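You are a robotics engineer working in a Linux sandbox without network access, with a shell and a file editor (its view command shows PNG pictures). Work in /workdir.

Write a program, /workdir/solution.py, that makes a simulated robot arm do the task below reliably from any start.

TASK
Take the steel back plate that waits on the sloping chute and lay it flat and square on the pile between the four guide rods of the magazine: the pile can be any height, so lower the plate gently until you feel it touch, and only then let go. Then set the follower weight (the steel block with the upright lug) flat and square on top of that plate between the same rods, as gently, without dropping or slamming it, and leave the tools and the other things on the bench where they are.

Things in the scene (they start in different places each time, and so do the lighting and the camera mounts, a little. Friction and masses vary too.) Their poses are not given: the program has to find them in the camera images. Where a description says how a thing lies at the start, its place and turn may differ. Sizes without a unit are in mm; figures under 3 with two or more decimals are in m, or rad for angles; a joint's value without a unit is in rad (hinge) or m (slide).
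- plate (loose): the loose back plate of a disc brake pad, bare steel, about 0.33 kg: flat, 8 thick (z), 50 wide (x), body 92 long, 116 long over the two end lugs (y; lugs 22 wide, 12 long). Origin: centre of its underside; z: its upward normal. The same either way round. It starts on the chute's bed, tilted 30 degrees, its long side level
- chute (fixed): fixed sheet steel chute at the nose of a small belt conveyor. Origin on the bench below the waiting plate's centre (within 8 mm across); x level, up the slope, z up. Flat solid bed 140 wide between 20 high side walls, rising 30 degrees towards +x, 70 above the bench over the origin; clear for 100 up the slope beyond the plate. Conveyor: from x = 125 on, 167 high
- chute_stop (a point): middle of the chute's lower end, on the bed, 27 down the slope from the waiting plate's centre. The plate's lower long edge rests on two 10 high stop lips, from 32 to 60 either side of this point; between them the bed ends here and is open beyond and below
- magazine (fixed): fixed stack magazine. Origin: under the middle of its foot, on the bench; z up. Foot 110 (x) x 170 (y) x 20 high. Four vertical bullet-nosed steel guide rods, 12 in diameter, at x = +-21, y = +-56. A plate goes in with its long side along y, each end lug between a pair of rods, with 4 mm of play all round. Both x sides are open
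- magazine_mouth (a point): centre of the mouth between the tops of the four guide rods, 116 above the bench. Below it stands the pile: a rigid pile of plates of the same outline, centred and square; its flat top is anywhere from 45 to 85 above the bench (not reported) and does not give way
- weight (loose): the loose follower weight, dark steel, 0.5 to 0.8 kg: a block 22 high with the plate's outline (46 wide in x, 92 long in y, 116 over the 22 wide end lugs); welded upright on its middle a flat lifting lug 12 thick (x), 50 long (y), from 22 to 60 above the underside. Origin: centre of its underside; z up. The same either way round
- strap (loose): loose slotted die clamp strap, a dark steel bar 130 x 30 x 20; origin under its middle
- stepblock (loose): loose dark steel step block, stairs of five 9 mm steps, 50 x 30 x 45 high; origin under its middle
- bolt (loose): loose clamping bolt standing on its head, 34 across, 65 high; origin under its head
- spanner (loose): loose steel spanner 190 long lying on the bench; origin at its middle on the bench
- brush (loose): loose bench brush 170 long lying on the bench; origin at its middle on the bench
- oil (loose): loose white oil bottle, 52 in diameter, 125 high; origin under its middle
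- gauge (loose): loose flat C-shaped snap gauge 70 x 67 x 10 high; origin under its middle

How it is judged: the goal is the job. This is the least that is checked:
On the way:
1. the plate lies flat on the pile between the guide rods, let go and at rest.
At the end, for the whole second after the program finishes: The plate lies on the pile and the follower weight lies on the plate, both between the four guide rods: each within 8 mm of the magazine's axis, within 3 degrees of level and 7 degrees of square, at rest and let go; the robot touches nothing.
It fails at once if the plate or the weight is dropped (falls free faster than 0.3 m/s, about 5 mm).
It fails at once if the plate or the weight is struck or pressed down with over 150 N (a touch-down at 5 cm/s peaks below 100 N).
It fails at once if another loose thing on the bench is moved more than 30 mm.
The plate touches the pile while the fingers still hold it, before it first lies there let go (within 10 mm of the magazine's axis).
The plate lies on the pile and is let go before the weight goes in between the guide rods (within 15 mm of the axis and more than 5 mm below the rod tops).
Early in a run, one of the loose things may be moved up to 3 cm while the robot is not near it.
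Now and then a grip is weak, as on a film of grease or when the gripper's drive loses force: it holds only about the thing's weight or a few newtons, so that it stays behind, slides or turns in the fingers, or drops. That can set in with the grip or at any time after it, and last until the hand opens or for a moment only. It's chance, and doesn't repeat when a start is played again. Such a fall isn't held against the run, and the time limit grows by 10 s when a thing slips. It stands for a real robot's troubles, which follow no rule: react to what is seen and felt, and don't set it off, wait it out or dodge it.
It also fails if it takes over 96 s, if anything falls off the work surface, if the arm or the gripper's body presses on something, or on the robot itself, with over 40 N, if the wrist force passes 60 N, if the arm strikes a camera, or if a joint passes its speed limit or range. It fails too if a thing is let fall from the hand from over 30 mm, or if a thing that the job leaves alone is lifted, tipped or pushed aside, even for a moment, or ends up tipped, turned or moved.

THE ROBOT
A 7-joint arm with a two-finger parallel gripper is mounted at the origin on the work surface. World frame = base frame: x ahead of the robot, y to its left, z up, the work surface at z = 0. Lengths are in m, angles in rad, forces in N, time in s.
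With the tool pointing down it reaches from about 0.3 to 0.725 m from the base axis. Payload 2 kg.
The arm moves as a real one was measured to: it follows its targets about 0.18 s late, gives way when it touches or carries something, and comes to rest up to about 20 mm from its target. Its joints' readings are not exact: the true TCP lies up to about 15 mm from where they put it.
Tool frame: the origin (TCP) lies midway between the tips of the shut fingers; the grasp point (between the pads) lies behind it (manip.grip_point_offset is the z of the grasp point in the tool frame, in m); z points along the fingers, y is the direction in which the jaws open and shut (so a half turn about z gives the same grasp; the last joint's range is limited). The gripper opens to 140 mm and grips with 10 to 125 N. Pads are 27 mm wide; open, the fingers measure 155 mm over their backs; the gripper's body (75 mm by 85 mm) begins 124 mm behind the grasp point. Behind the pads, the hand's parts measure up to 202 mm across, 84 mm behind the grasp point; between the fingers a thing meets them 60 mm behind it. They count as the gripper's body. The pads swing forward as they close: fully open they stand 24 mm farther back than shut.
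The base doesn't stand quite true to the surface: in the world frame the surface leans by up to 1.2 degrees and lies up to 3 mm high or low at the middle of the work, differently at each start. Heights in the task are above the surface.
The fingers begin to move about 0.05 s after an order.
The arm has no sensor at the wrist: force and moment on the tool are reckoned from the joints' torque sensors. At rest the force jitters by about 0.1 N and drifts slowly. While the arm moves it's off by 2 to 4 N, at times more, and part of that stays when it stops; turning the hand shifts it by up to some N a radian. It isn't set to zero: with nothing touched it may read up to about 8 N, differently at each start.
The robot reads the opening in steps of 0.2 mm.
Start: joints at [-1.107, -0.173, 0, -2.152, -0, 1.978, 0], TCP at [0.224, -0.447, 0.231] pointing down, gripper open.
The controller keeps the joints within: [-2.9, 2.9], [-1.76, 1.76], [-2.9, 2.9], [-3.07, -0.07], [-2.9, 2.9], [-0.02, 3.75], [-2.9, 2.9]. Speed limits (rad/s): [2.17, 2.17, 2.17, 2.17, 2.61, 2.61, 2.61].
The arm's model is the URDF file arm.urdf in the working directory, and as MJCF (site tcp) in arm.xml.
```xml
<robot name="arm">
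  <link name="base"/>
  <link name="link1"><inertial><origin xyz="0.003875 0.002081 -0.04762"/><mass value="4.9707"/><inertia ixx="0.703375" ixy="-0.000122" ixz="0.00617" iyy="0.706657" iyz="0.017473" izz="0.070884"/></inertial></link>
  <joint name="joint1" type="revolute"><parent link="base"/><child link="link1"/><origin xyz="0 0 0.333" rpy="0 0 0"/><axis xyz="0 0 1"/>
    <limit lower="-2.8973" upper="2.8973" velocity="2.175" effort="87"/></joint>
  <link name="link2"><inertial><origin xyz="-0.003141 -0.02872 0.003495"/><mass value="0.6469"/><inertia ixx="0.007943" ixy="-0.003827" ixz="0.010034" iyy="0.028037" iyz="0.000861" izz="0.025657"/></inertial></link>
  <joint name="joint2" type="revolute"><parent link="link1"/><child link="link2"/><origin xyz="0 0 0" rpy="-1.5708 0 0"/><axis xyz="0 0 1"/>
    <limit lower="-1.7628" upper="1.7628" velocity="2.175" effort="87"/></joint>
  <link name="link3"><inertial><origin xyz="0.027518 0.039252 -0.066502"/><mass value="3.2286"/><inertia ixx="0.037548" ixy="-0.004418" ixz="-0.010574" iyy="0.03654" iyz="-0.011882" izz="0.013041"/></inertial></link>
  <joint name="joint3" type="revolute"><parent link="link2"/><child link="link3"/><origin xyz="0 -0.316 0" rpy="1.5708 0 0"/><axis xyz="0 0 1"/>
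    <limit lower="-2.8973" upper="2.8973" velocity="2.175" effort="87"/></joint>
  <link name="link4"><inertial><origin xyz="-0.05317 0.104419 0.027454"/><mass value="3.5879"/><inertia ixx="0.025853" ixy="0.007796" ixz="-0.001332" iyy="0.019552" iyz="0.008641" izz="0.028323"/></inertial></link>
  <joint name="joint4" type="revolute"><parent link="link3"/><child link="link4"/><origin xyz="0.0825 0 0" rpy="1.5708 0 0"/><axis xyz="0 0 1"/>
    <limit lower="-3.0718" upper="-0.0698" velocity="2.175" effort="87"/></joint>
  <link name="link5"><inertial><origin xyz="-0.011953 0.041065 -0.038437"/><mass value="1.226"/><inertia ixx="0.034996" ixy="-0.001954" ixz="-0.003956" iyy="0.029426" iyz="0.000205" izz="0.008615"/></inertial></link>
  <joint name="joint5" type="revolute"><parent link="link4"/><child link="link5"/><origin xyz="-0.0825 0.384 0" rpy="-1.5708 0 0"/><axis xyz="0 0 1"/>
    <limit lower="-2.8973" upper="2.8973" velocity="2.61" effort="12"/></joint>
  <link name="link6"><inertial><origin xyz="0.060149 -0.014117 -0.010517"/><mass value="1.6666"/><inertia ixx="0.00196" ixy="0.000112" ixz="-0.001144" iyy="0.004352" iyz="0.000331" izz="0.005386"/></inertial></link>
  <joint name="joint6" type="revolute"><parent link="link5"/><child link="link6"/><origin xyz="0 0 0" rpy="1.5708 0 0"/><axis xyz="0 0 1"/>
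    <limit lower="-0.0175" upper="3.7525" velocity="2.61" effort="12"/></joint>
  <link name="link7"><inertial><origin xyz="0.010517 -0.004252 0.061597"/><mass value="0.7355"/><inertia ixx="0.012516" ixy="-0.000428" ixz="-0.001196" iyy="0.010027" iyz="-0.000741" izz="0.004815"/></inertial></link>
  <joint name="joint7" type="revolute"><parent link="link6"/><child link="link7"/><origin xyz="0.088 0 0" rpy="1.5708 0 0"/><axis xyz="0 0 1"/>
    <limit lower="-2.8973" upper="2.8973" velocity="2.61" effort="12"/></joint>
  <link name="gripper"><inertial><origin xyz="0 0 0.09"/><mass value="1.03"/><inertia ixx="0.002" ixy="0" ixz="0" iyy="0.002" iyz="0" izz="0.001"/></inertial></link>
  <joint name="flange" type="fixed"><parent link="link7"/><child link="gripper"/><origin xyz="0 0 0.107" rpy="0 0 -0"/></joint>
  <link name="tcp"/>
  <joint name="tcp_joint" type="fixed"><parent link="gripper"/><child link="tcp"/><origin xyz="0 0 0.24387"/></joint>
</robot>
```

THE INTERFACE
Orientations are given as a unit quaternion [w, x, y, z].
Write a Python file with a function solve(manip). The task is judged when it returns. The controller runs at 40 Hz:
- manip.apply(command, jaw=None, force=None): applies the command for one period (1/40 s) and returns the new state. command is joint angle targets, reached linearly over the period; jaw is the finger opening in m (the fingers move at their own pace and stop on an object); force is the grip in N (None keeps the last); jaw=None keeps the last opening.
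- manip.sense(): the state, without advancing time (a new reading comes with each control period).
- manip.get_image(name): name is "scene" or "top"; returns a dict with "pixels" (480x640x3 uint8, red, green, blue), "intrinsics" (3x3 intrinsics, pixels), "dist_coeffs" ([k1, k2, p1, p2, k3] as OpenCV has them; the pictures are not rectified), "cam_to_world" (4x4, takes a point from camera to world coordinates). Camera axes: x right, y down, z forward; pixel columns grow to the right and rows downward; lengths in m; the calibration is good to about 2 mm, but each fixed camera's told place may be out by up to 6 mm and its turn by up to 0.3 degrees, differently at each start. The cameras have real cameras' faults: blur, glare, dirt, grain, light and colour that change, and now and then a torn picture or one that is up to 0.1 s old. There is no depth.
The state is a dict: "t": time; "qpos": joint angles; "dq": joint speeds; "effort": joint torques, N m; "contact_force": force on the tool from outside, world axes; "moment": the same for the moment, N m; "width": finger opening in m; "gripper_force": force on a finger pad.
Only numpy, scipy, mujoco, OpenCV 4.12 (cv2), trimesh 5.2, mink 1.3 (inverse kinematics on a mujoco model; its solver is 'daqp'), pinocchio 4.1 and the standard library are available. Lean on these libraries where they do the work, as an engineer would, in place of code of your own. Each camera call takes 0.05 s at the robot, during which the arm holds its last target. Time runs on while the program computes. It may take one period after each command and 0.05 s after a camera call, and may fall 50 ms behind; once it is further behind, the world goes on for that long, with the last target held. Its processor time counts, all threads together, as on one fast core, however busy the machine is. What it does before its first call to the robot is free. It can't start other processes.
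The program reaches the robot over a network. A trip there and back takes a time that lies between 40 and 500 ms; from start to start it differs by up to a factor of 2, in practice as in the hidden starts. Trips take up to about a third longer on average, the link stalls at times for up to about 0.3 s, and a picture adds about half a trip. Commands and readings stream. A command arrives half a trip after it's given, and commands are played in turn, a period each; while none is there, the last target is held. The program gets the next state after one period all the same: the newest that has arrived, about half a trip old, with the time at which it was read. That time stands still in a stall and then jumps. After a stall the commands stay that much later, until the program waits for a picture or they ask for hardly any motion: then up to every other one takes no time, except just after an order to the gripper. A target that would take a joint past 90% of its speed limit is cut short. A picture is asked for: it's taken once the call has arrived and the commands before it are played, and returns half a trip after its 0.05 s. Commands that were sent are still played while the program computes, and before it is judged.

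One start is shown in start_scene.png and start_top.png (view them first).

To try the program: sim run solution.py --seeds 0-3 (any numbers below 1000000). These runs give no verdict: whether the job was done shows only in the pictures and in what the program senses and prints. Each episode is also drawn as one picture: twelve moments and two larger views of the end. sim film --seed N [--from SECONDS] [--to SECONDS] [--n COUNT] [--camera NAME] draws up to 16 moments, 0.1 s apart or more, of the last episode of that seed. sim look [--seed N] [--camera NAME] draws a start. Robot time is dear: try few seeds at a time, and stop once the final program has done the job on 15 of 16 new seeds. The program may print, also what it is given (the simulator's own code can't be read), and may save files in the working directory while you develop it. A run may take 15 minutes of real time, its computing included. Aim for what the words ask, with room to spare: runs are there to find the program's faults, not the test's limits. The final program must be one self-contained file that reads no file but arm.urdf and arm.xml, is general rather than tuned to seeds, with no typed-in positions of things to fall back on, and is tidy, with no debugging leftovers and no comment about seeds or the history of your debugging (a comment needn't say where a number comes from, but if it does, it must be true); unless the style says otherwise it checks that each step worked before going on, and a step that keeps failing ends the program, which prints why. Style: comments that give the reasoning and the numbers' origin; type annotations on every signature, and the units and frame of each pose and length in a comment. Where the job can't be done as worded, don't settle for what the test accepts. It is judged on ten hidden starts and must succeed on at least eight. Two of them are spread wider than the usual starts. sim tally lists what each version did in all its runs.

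View /workdir/start_scene.png

View /workdir/start_top.png

```bash
cd /workdir; ls -la; cat arm.xml; sim --help; sim run --help; sim look --help; sim film --help; nproc; python -V
```

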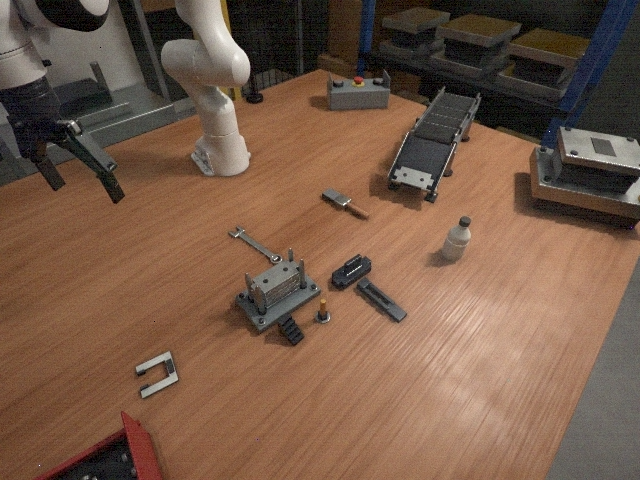

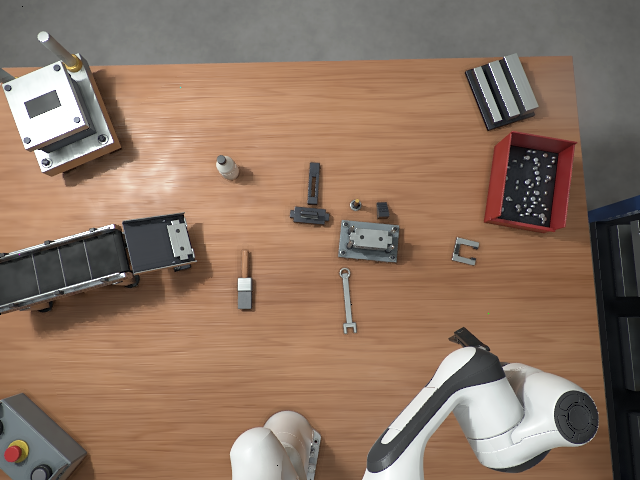

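```text
total 916
drwxr-xr-x  3 agent agent   4096 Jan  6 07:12 .
drwxr-xr-x 23 root  root    4096 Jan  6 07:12 ..
-rw-r--r--  1 agent agent   3564 Jan  1  1970 arm.urdf
-rw-r--r--  1 agent agent   2537 Jan  1  1970 arm.xml
drwxr-xr-x  2 agent agent   4096 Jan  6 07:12 pics
-rw-r--r--  1 agent agent 595691 Jan  1  1970 start_scene.png
-rw-r--r--  1 agent agent 316589 Jan  1  1970 start_top.png
<mujoco model="arm">
  <compiler angle="radian" eulerseq="XYZ"/>
  <worldbody>
    <body name="link1" pos="0 0 0.333" euler="0 0 0">
      <joint name="joint1" axis="0 0 1" range="-2.8973 2.8973" armature="0.0347"/>
      <inertial pos="0.003875 0.002081 -0.04762" mass="4.9707" fullinertia="0.703375 0.706657 0.070884 -0.000122 0.00617 0.017473"/>
      <body name="link2" pos="0 0 0" euler="-1.5708 0 0">
        <joint name="joint2" axis="0 0 1" range="-1.7628 1.7628" armature="0.0878"/>
        <inertial pos="-0.003141 -0.02872 0.003495" mass="0.6469" fullinertia="0.007943 0.028037 0.025657 -0.003827 0.010034 0.000861"/>
        <body name="link3" pos="0 -0.316 0" euler="1.5708 0 0">
          <joint name="joint3" axis="0 0 1" range="-2.8973 2.8973" armature="0.0958"/>
          <inertial pos="0.027518 0.039252 -0.066502" mass="3.2286" fullinertia="0.037548 0.03654 0.013041 -0.004418 -0.010574 -0.011882"/>
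          <body name="link4" pos="0.0825 0 0" euler="1.5708 0 0">
            <joint name="joint4" axis="0 0 1" range="-3.0718 -0.0698" armature="0.032"/>
            <inertial pos="-0.05317 0.104419 0.027454" mass="3.5879" fullinertia="0.025853 0.019552 0.028323 0.007796 -0.001332 0.008641"/>
            <body name="link5" pos="-0.0825 0.384 0" euler="-1.5708 0 0">
              <joint name="joint5" axis="0 0 1" range="-2.8973 2.8973" armature="0.0621"/>
              <inertial pos="-0.011953 0.041065 -0.038437" mass="1.226" fullinertia="0.034996 0.029426 0.008615 -0.001954 -0.003956 0.000205"/>
              <body name="link6" pos="0 0 0" euler="1.5708 0 0">
                <joint name="joint6" axis="0 0 1" range="-0.0175 3.7525" armature="0.0664"/>
                <inertial pos="0.060149 -0.014117 -0.010517" mass="1.6666" fullinertia="0.00196 0.004352 0.005386 0.000112 -0.001144 0.000331"/>
                <body name="link7" pos="0.088 0 0" euler="1.5708 0 0">
                  <joint name="joint7" axis="0 0 1" range="-2.8973 2.8973" armature="0.021"/>
                  <inertial pos="0.010517 -0.004252 0.061597" mass="0.7355" fullinertia="0.012516 0.010027 0.004815 -0.000428 -0.001196 -0.000741"/>
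                  <body name="gripper" pos="0 0 0.107" euler="0 0 -0">
                    <inertial pos="0 0 0.090" mass="1.03" diaginertia="0.002 0.002 0.001"/>
                    <site name="tcp" pos="0 0 0.24387"/>
                  </body>
                </body>
              </body>
            </body>
          </body>
        </body>
      </body>
    </body>
  </worldbody>
</mujoco>usage: sim [-h] {run,look,film,tally} ...

positional arguments:
  {run,look,film,tally}

options:
  -h, --help            show this help message and exit
usage: sim run [-h] [--seeds SEEDS] [--film] program

positional arguments:
  program

options:
  -h, --help     show this help message and exit
  --seeds SEEDS
  --film
usage: sim look [-h] [--seed SEED] [--camera CAMERA]

options:
  -h, --help       show this help message and exit
  --seed SEED
  --camera CAMERA
usage: sim film [-h] [--seed SEED] [--from START] [--to STOP] [--n N]
                [--camera CAMERA]

options:
  -h, --help       show this help message and exit
  --seed SEED
  --from START
  --to STOP
  --n N
  --camera CAMERA
4
Python 3.13.15
```

```bash
cd /workdir; for s in 0 1 2 3; do sim look --seed $s; done; sim look --seed 0 --camera top; ls -la pics; sim tally; python -c "
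import cv2
for n in ['top','scene']:
    im=cv2.imread(f'start_{n}.png'); print(im.shape)
a=cv2.imread('start_top.png')[150:340,110:430]; cv2.imwrite('/tmp/a.png',cv2.resize(a,None,fx=4,fy=4,interpolation=cv2.INTER_CUBIC))
a=cv2.imread('start_scene.png')[130:360,210:490]; cv2.imwrite('/tmp/b.png',cv2.resize(a,None,fx=4,fy=4,interpolation=cv2.INTER_CUBIC))
"
```

View /tmp/a.png

View /tmp/b.png

```text
picture: /workdir/pics/look_1.png
picture: /workdir/pics/look_2.png
picture: /workdir/pics/look_3.png
picture: /workdir/pics/look_4.png
picture: /workdir/pics/look_5.png
total 2204
drwxr-xr-x 2 agent agent   4096 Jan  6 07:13 .
drwxr-xr-x 3 agent agent   4096 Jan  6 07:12 ..
-rw-r--r-- 1 agent agent 647184 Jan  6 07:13 look_1.png
-rw-r--r-- 1 agent agent 419093 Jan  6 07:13 look_2.png
-rw-r--r-- 1 agent agent 408321 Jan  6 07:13 look_3.png
-rw-r--r-- 1 agent agent 441695 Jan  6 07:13 look_4.png
-rw-r--r-- 1 agent agent 319855 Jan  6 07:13 look_5.png
no runs yet
(480, 640, 3)
(480, 640, 3)
```

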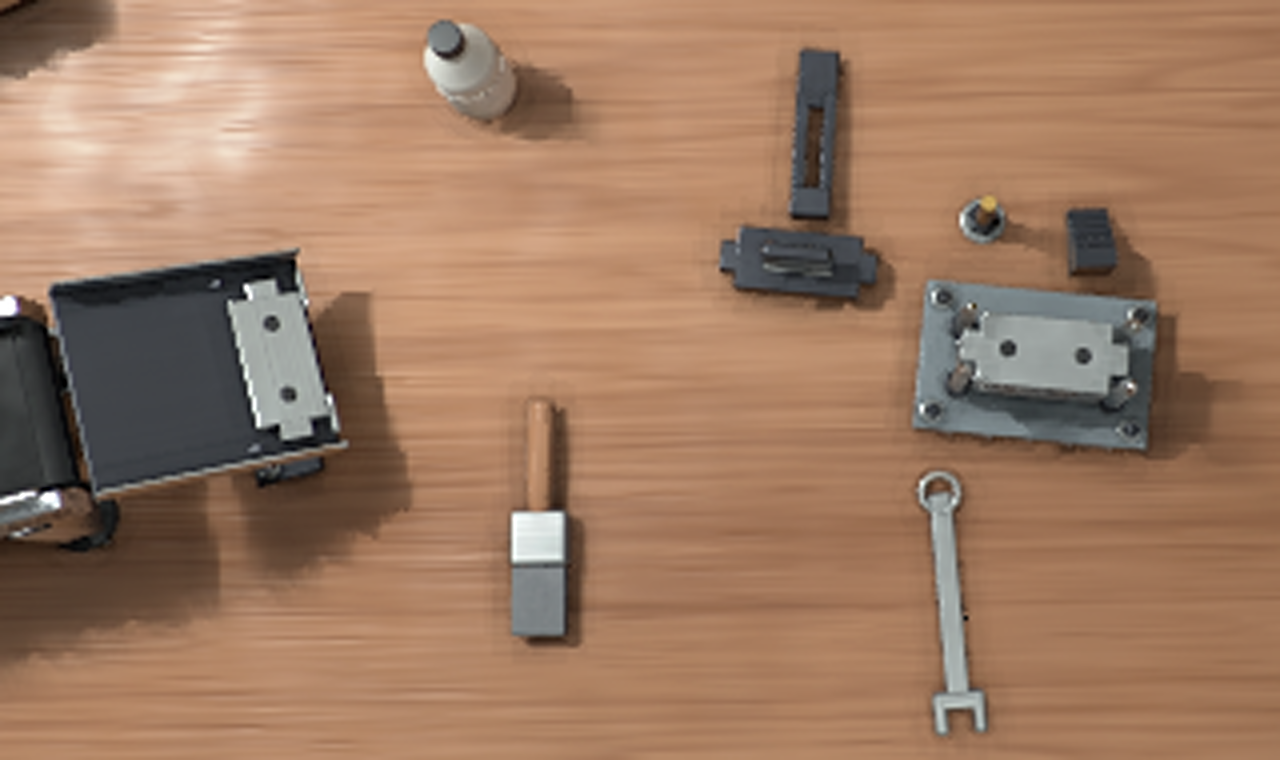

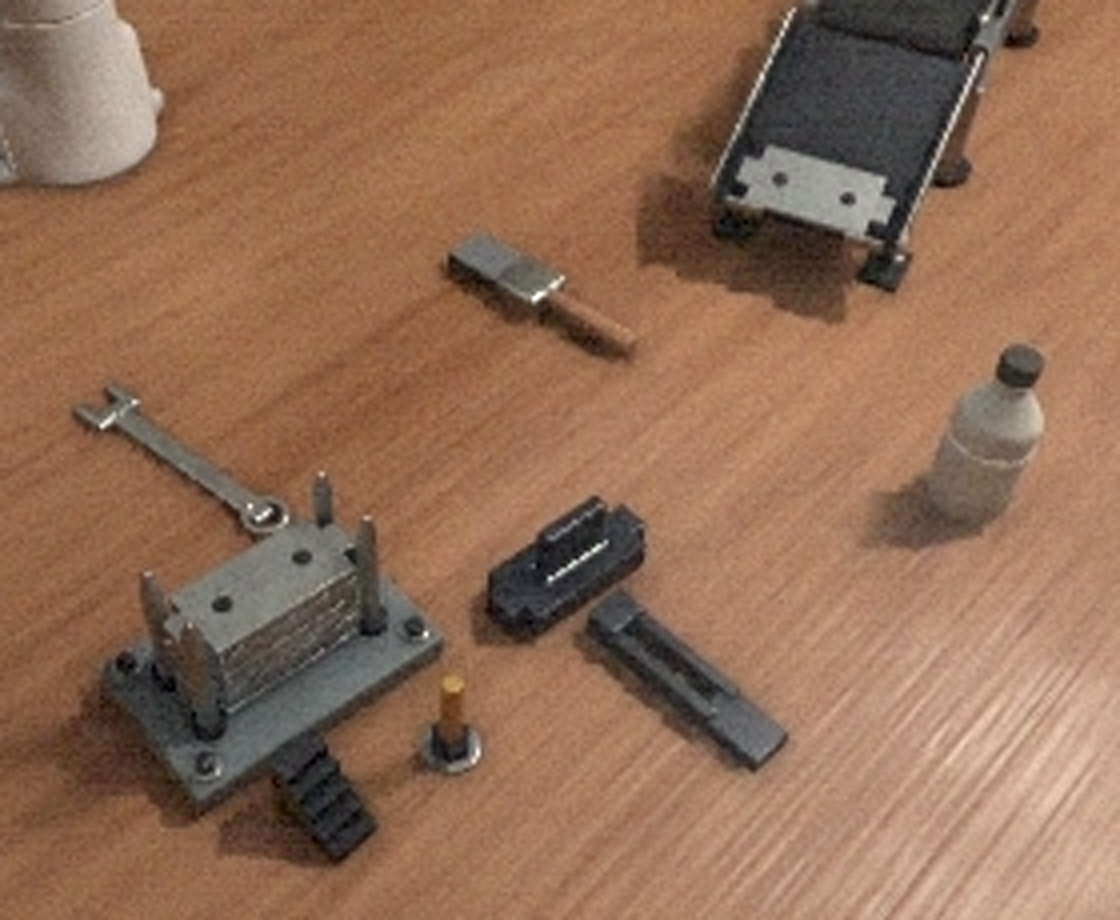

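```bash
cd /workdir; rm pics/*; for s in 0 1 2 3 4 5 6 7 8 9 10 11; do for c in top scene; do f=$(sim look --seed $s --camera $c | awk '{print $2}'); mkdir -p looks; mv $f looks/${c}_$s.png; done; done; python -c "
import cv2,numpy as np
for c in ['top','scene']:
    ims=[cv2.imread(f'looks/{c}_{s}.png') for s in range(12)]
    print(ims[0].shape)
    cv2.imwrite(f'/tmp/{c}.png',np.vstack([np.hstack(ims[i*3:i*3+3]) for i in range(4)]))
"
```

View /tmp/top.png

View /tmp/scene.png

```text
(480, 640, 3)
(480, 640, 3)
```

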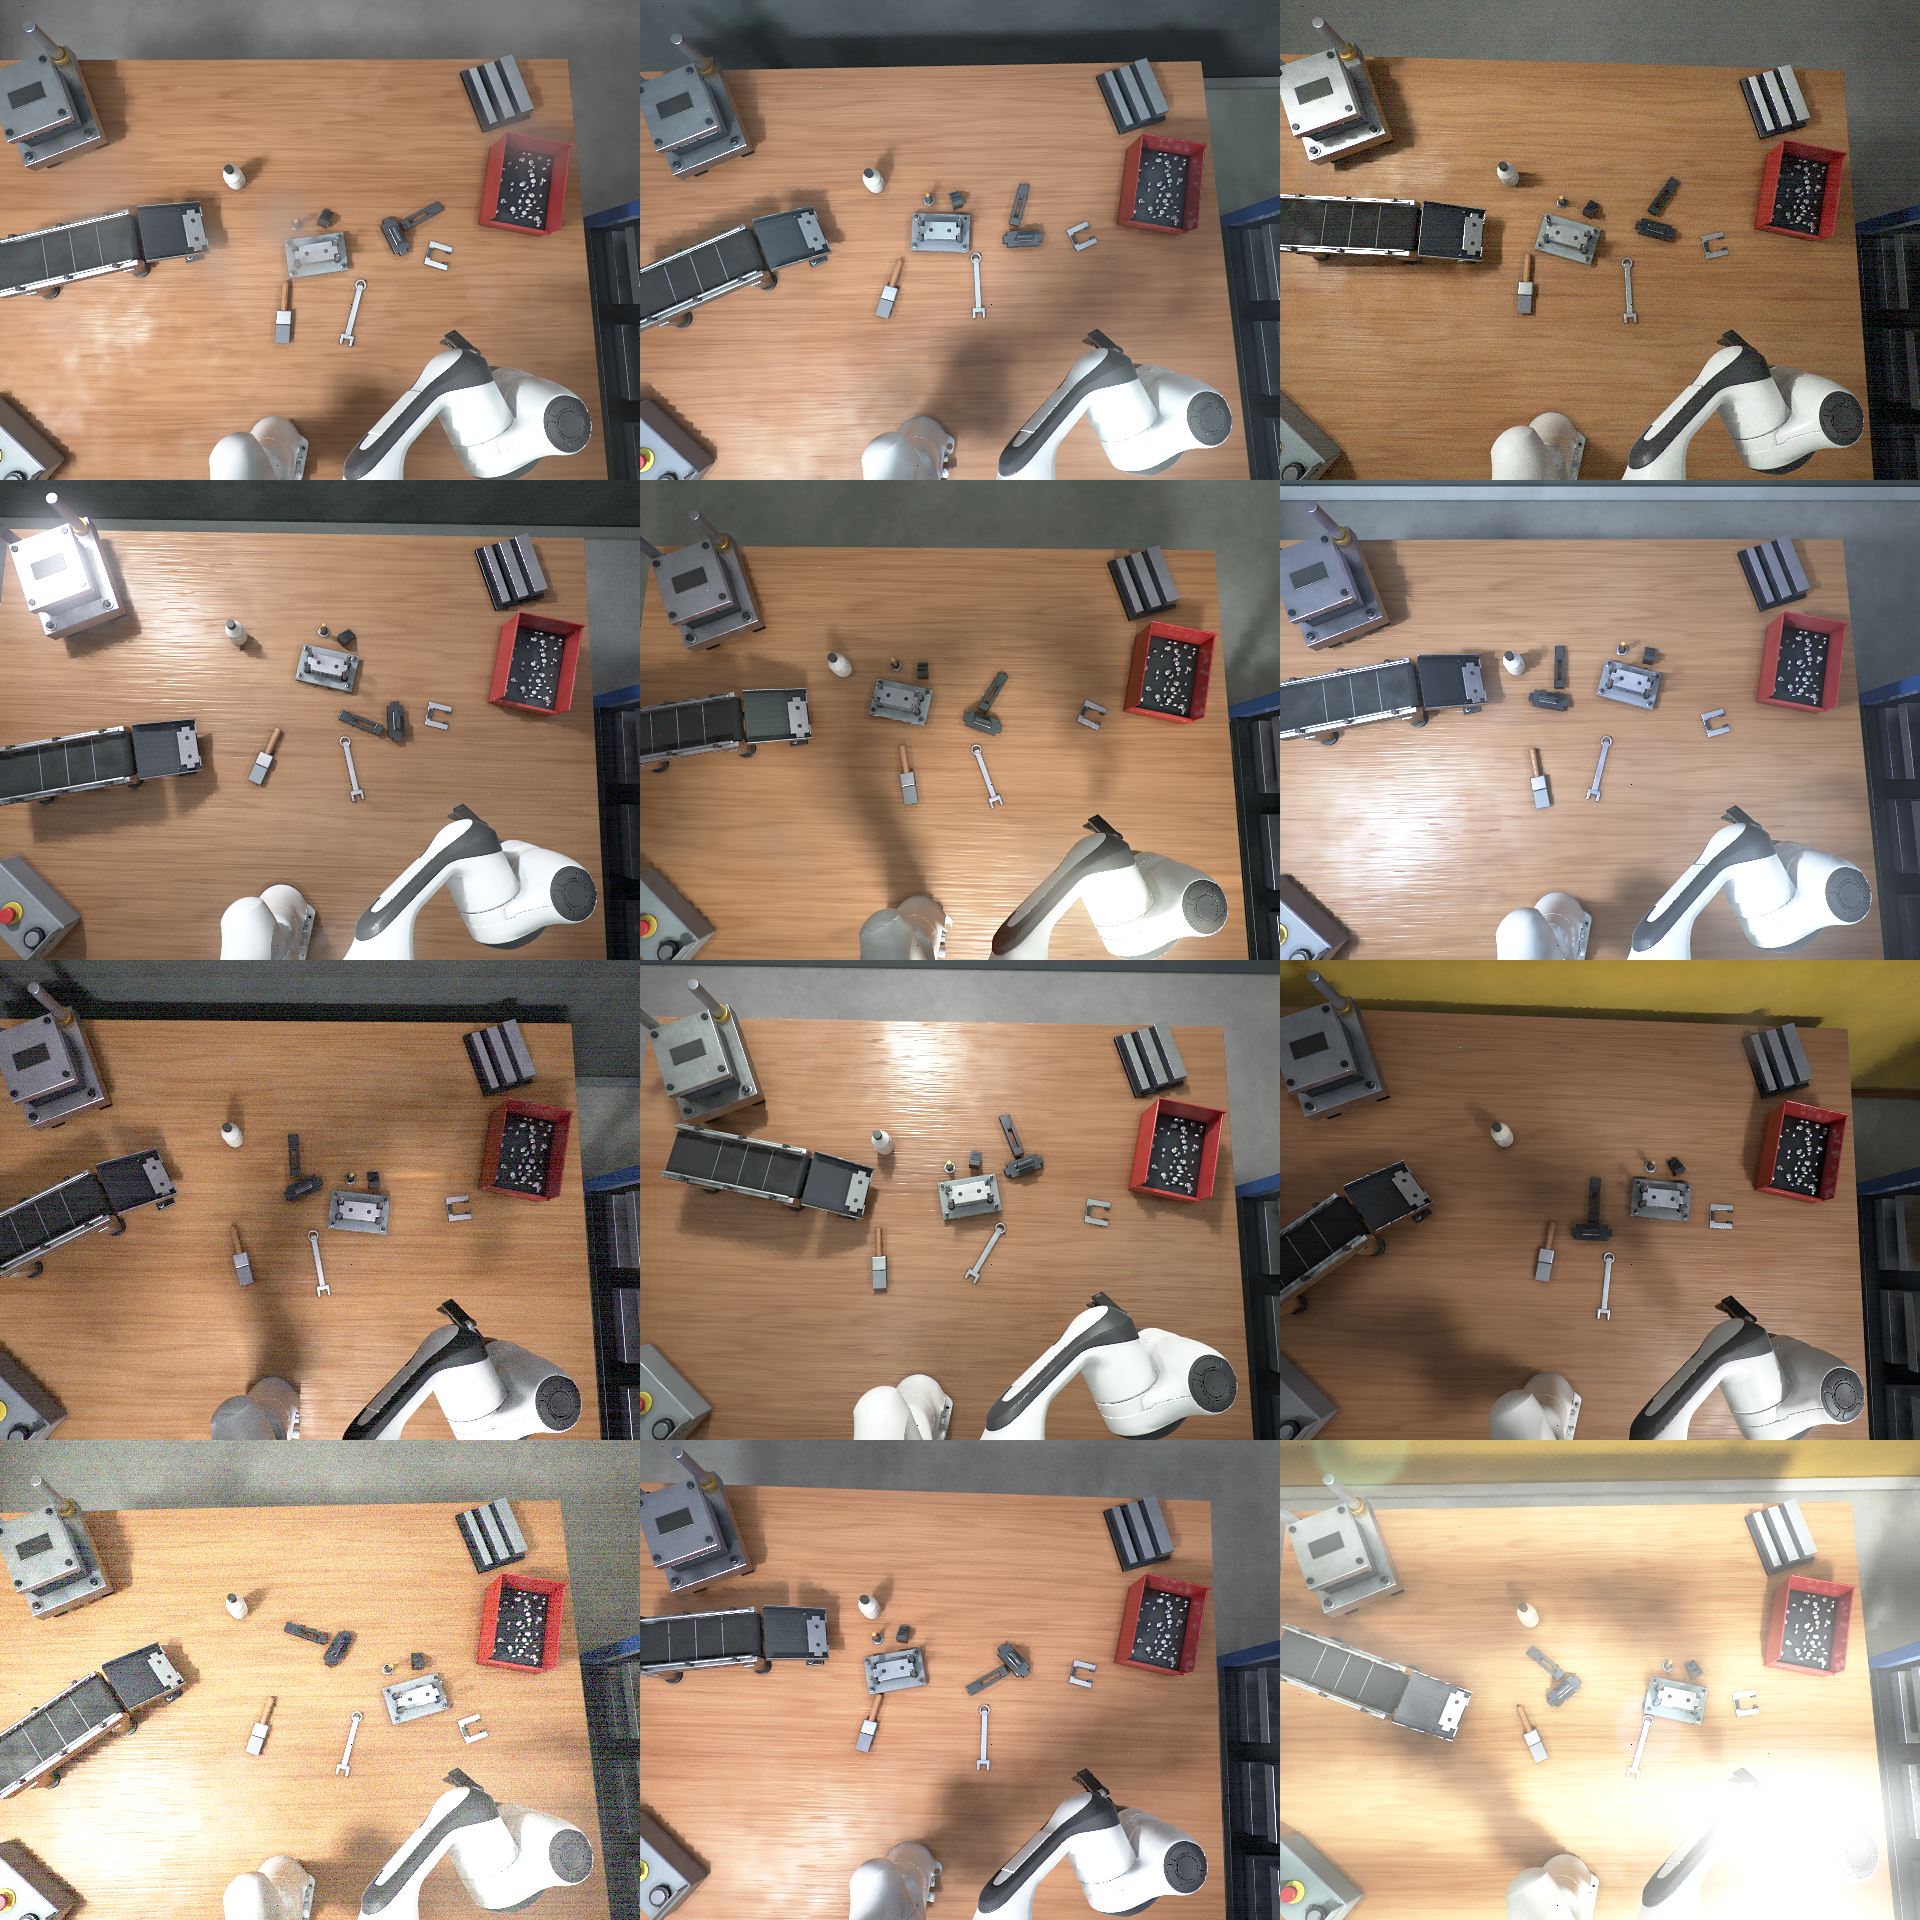

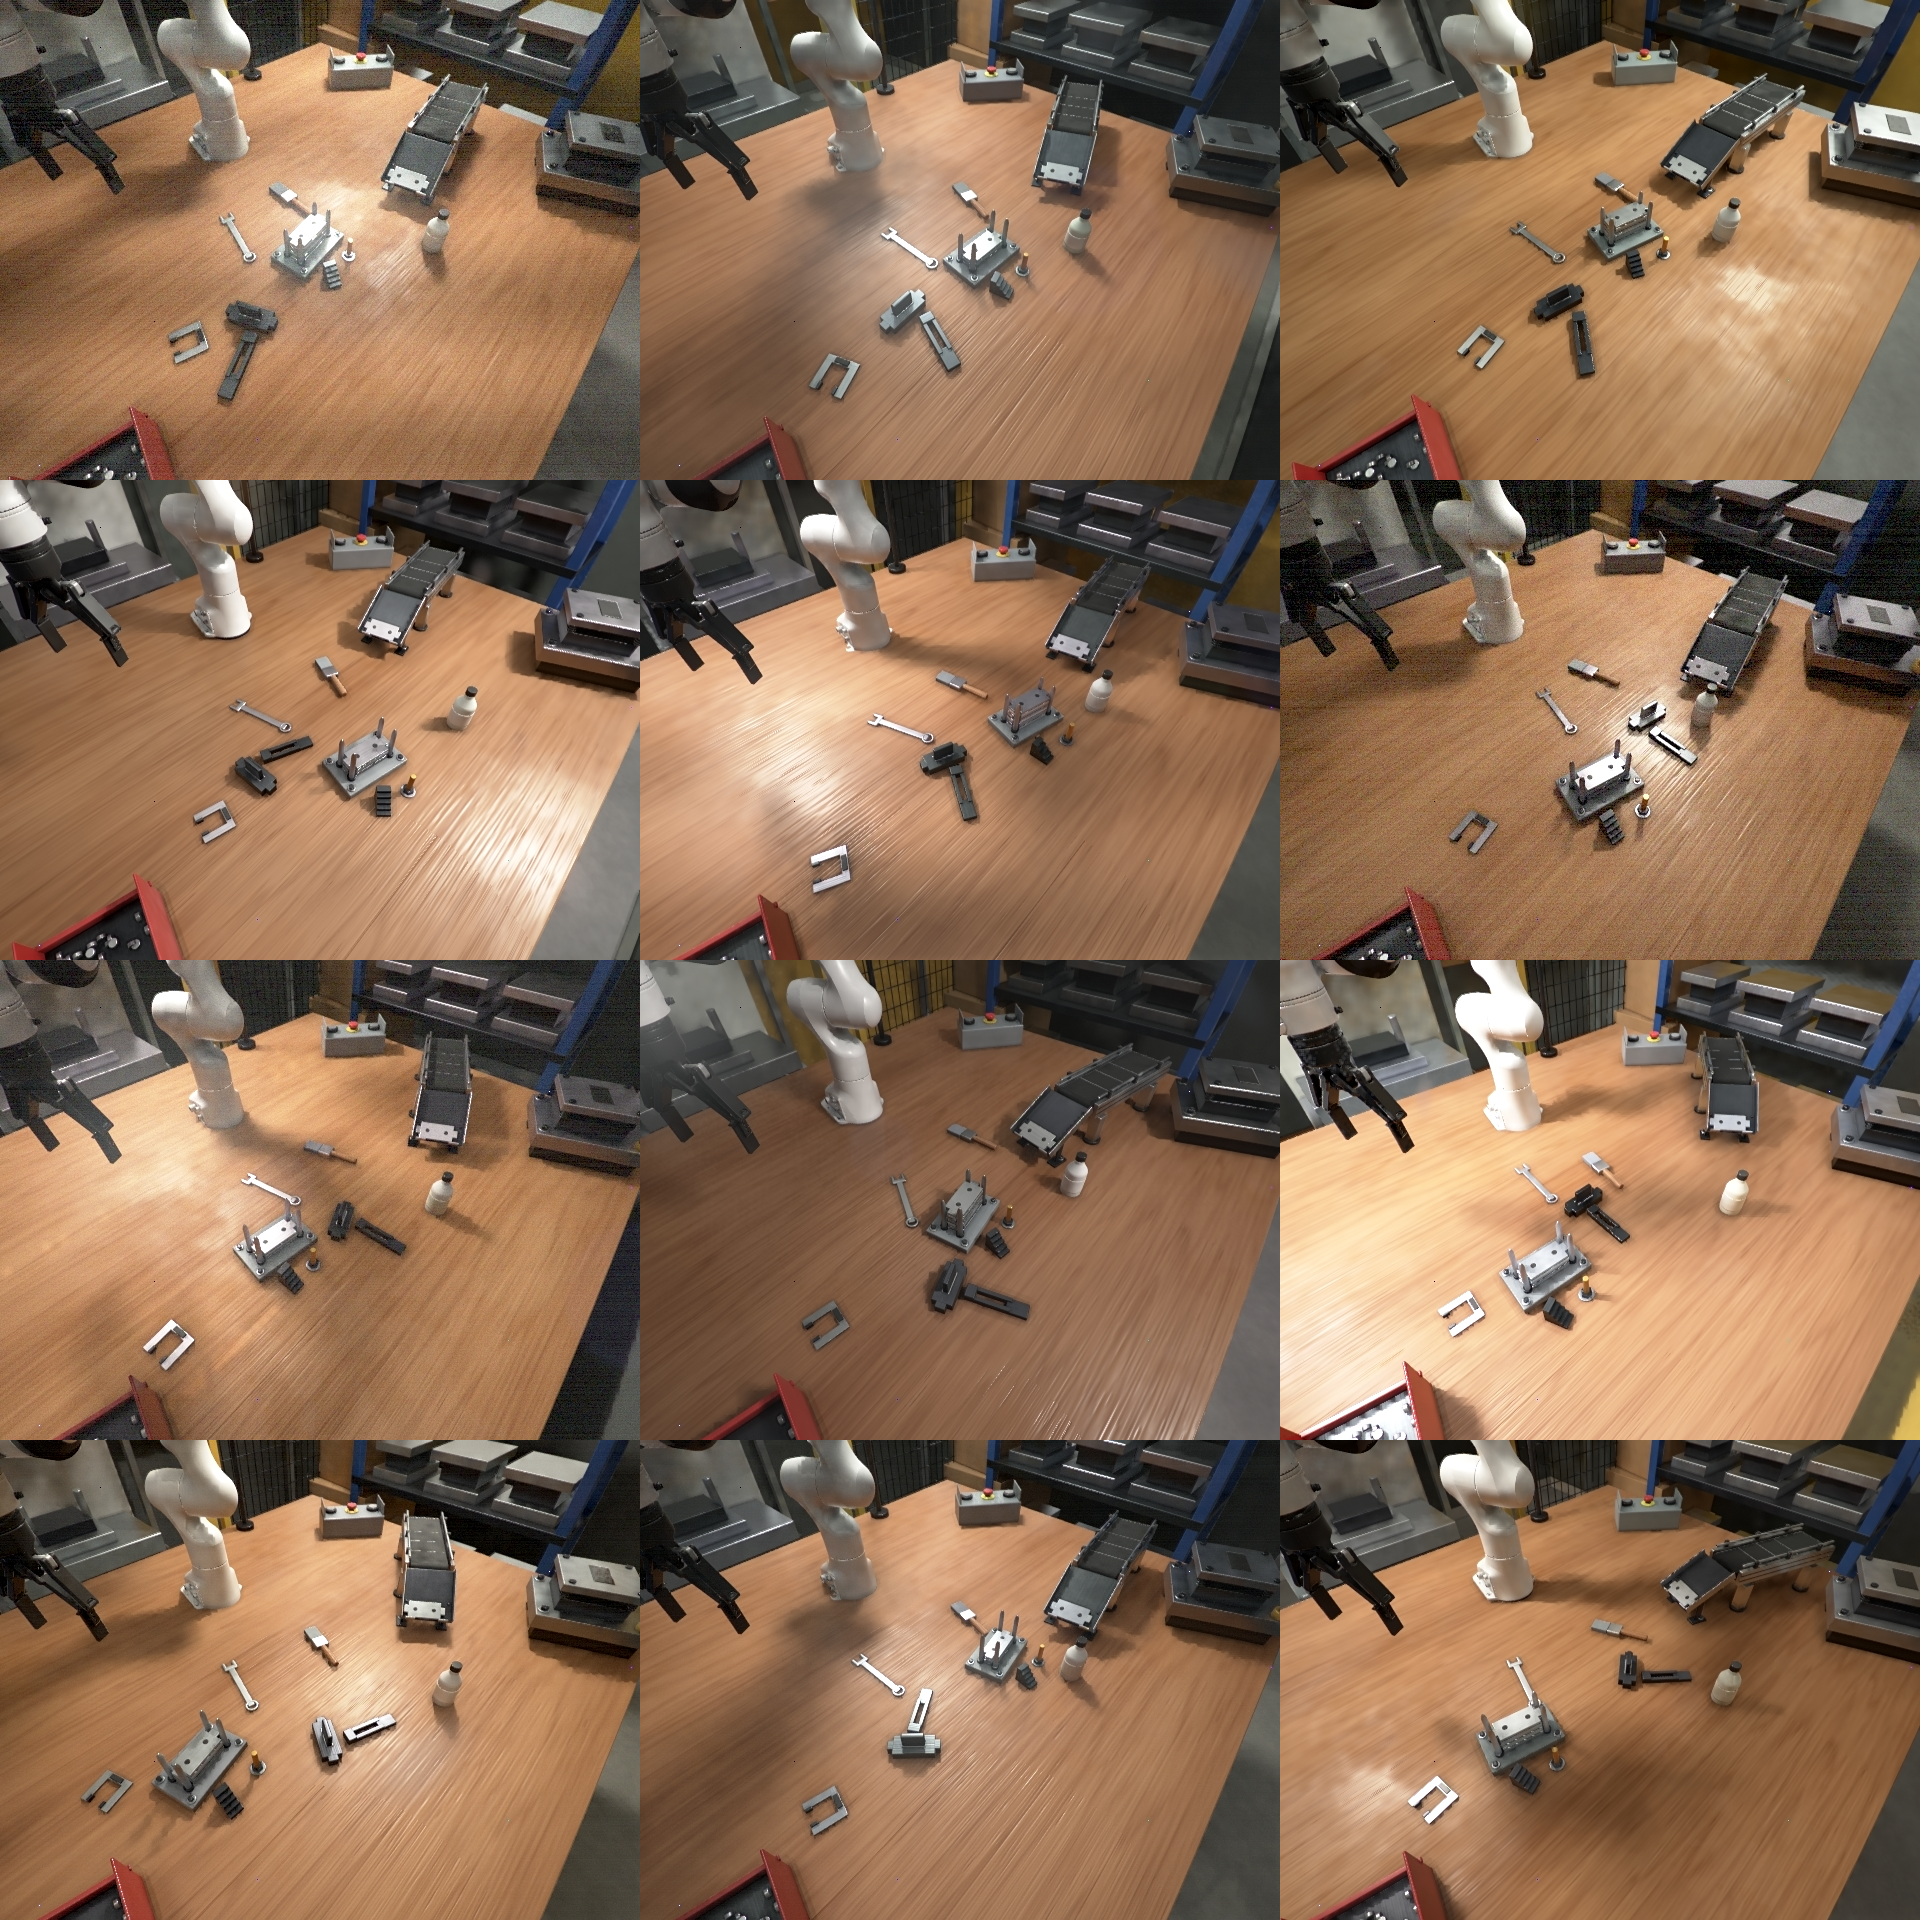

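```bash
mkdir -p /workdir/dev /workdir/data; cd /workdir; cat > dev/probe1.py <<'E'
import numpy as np, mujoco, pickle, time, os
from scipy.spatial.transform import Rotation as Rot
m=mujoco.MjModel.from_xml_path('arm.xml'); d=mujoco.MjData(m)
def fk(q):
    d.qpos[:]=q; mujoco.mj_kinematics(m,d); mujoco.mj_comPos(m,d)
    return d.site_xpos[0].copy(), d.site_xmat[0].reshape(3,3).copy()
def ik(p,R,q):
    q=q.copy(); J=np.zeros((6,7))
    for i in range(100):
        pp,RR=fk(q); e=np.r_[p-pp,Rot.from_matrix(R@RR.T).as_rotvec()]
        mujoco.mj_jacSite(m,d,J[:3],J[3:],0)
        Jp=J.T@np.linalg.inv(J@J.T+1e-4*np.eye(6))
        n=np.zeros(7); n[2]=-q[2]*.3
        dq=Jp@e+(np.eye(7)-Jp@J)@n
        q+=dq*min(1,.2/np.abs(dq).max())
    return q
def RR(yaw,tx=0,ty=0):
    return (Rot.from_euler('x',tx)*Rot.from_euler('y',ty)*Rot.from_euler('z',yaw)*Rot.from_euler('x',np.pi)).as_matrix()
def solve(manip):
    log=[];pics=[]
    print(manip.grip_point_offset,[a for a in dir(manip) if a[0]!='_'])
    s=manip.sense(); print(s); q=np.array(s['qpos']); print(fk(q))
    def ap(q,j=None):
        s=manip.apply(q,jaw=j); log.append((q.copy(),s)); return s
    def shoot(tag,n=1):
        for i in range(n):
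            for c in ['top','scene']:
                t=manip.sense()['t']; im=manip.get_image(c); pics.append((tag,c,im,manip.sense())); print(tag,c,t,manip.sense()['t'])
    shoot('start',3)
    for tag,p,R,j,T in [('mid',[.5,0,.2],RR(-np.pi/2),.07,3),('tiltb',[.5,0,.2],RR(-np.pi/2,0,-.6),.05,1.5),('tilts',[.5,0,.2],RR(-np.pi/2,.6,0),.0,1.5),('chute',[.5,.28,.18],RR(0,.52),.075,2.5),('side',[.5,-.2,.15],RR(-.7,0,-.6),.14,2.5)]:
        q1=ik(np.array(p),R,q); n=int(T*40)
        for i in range(1,n+1):
            u=i/n; u=u**3*(10-15*u+6*u*u); ap(q+(q1-q)*u,j)
        q=q1
        for i in range(30): s=ap(q)
        print(tag,np.round(q,2),np.round(np.array(s['qpos'])-q,4),np.round(fk(s['qpos'])[0]-p,4),np.round(s['contact_force'],1),s['width'])
        shoot(tag)
        if tag=='mid':
            # slow small moves
            for dp in [(0,0,-.03),(0,0,0),(.02,0,0),(0,0,0),(0,.02,0),(0,0,0)]:
                q1=ik(np.array(p)+dp,R,q)
                for i in range(1,41): ap(q+(q1-q)*i/40)
                q=q1
                for i in range(15): s=ap(q)
    pickle.dump((log,pics),open('data/probe1.pkl','wb'))
E
time sim run dev/probe1.py --seeds 0; python -c "
import pickle,numpy as np,cv2
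np.set_printoptions(precision=4,suppress=True)
log,pics=pickle.load(open('data/probe1.pkl','rb'))
for p in pics[:2]: print({k:v for k,v in p[2].items() if k!='pixels'})
P=[p[2]['pixels'][...,::-1] for p in pics[4:]]
cv2.imwrite('/tmp/a.png',np.vstack([np.hstack(P[0:6:2]),np.hstack(P[1:6:2]),np.hstack(P[6::2]),np.hstack(P[7::2])]))
"
```

View /tmp/a.png

```text
seed 0: ran (27.57 s)
  peaks (forces smoothed over 0.04 s; joint_speed as a share of its limit): {'wrist_N': 2.82, 'joint_speed': 0.49}
  printed:
    -0.0188 ['Unreachable', 'apply', 'get_image', 'grip_point_offset', 'sense']
    {'t': 0.0, 'qpos': array([-1.10702113e+00, -1.72471488e-01,  4.96160495e-05, -2.15329705e+00,
           -2.04933159e-07,  1.97825113e+00,  4.01185971e-05]), 'dq': array([-0.00077926, -0.00022246, -0.00097619, -0.00017295,  0.00037642,
            0.00093122, -0.00012045]), 'effort': array([ -1.62751162, -27.20354387,  -1.72136063,  25.97162497,
             0.21225612,   3.1754553 ,   0.16184653]), 'contact_force': array([ 2.10734063,  1.91764353, -3.07600845]), 'moment': array([ 0.28142504, -0.21014694,  0.05992306]), 'gripper_force': 0.0, 'width': 0.139995}
    (array([ 0.22333049, -0.44645578,  0.22996   ]), array([[ 4.47335254e-01, -8.94365608e-01, -1.15304029e-03],
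           [-8.94362646e-01, -4.47336740e-01,  2.30178003e-03],
           [-2.57443018e-03,  1.56881648e-06, -9.99996686e-01]]))
    start top 0.0 0.15
    start scene 0.15 0.35
    start top 0.35 0.5583
    start scene 0.5583 0.7583
    start top 0.7583 0.9667
    start scene 0.9667 1.1583
    mid [-0.   -0.15  0.   -2.21 -0.    2.06  1.57] [-0.0084  0.0042  0.007   0.0061  0.     -0.0173 -0.0198] [-0.0038 -0.0008 -0.0007] [ 3.2  1.4 -4.1] 0.070089
    mid top 4.9167 5.1083
    mid scene 5.1083 5.3083
    tiltb [-0.   -0.59 -0.   -2.91 -0.    2.92  1.57] [ 0.0054  0.0313  0.0034  0.0164 -0.     -0.0102  0.0199] [ 0.0005  0.0039 -0.0085] [ 3.3  0.1 -2.5] 0.049959
    tiltb top 15.8083 16.025
    tiltb scene 16.025 16.225
    tilts [-0.35  0.01 -0.   -2.11  0.58  1.84  0.98] [ 0.0068 -0.0081  0.0034 -0.0242 -0.0197  0.0299  0.0247] [-0.004  -0.0022 -0.0094] [ 2.8  1.2 -2.8] 0.0
    tilts top 18.475 18.6917
    tilts scene 18.6917 18.9
    chute [ 0.27 -0.04  0.   -2.24  0.66  2.24 -0.14] [-0.0054  0.0325  0.0052  0.0278 -0.0231 -0.0153  0.0265] [ 0.0018 -0.0011 -0.008 ] [-2.7  1.5 -2.6] 0.07503
    chute top 22.15 22.3583
    chute scene 22.3583 22.5583
    side [-0.39 -0.29 -0.   -2.71  0.96  2.87 -0.57] [ 0.0087  0.0321 -0.0062  0.0177 -0.0243 -0.0065  0.0324] [ 0.0031  0.0026 -0.0086] [ 1.2  3.5 -4.3] 0.139995
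    side top 25.8083 26.025
    side scene 26.025 26.2167
seed 0 drawn, picture: /workdir/pics/film_1_0.png
1 run
{'intrinsics': array([[425.57 ,   0.   , 319.635],
       [  0.   , 425.57 , 239.67 ],
       [  0.   ,   0.   ,   1.   ]]), 'dist_coeffs': array([0., 0., 0., 0., 0.]), 'cam_to_world': array([[-0.0073, -0.9895,  0.1442,  0.3836],
       [-0.9999,  0.0086,  0.0081, -0.1359],
       [-0.0092, -0.1441, -0.9895,  1.2258],
       [ 0.    ,  0.    ,  0.    ,  1.    ]])}
{'intrinsics': array([[338.74,   0.  , 316.53],
       [  0.  , 337.82, 232.51],
       [  0.  ,   0.  ,   1.  ]]), 'dist_coeffs': array([ 0.057, -0.05 ,  0.   ,  0.   ,  0.   ]), 'cam_to_world': array([[ 0.7172,  0.5234, -0.4601,  0.9103],
       [ 0.6968, -0.5301,  0.4831, -0.506 ],
       [ 0.0089, -0.6671, -0.7449,  0.6965],
       [ 0.    ,  0.    ,  0.    ,  1.    ]])}

real	0m25.732s
user	0m0.029s
sys	0m0.007s
```

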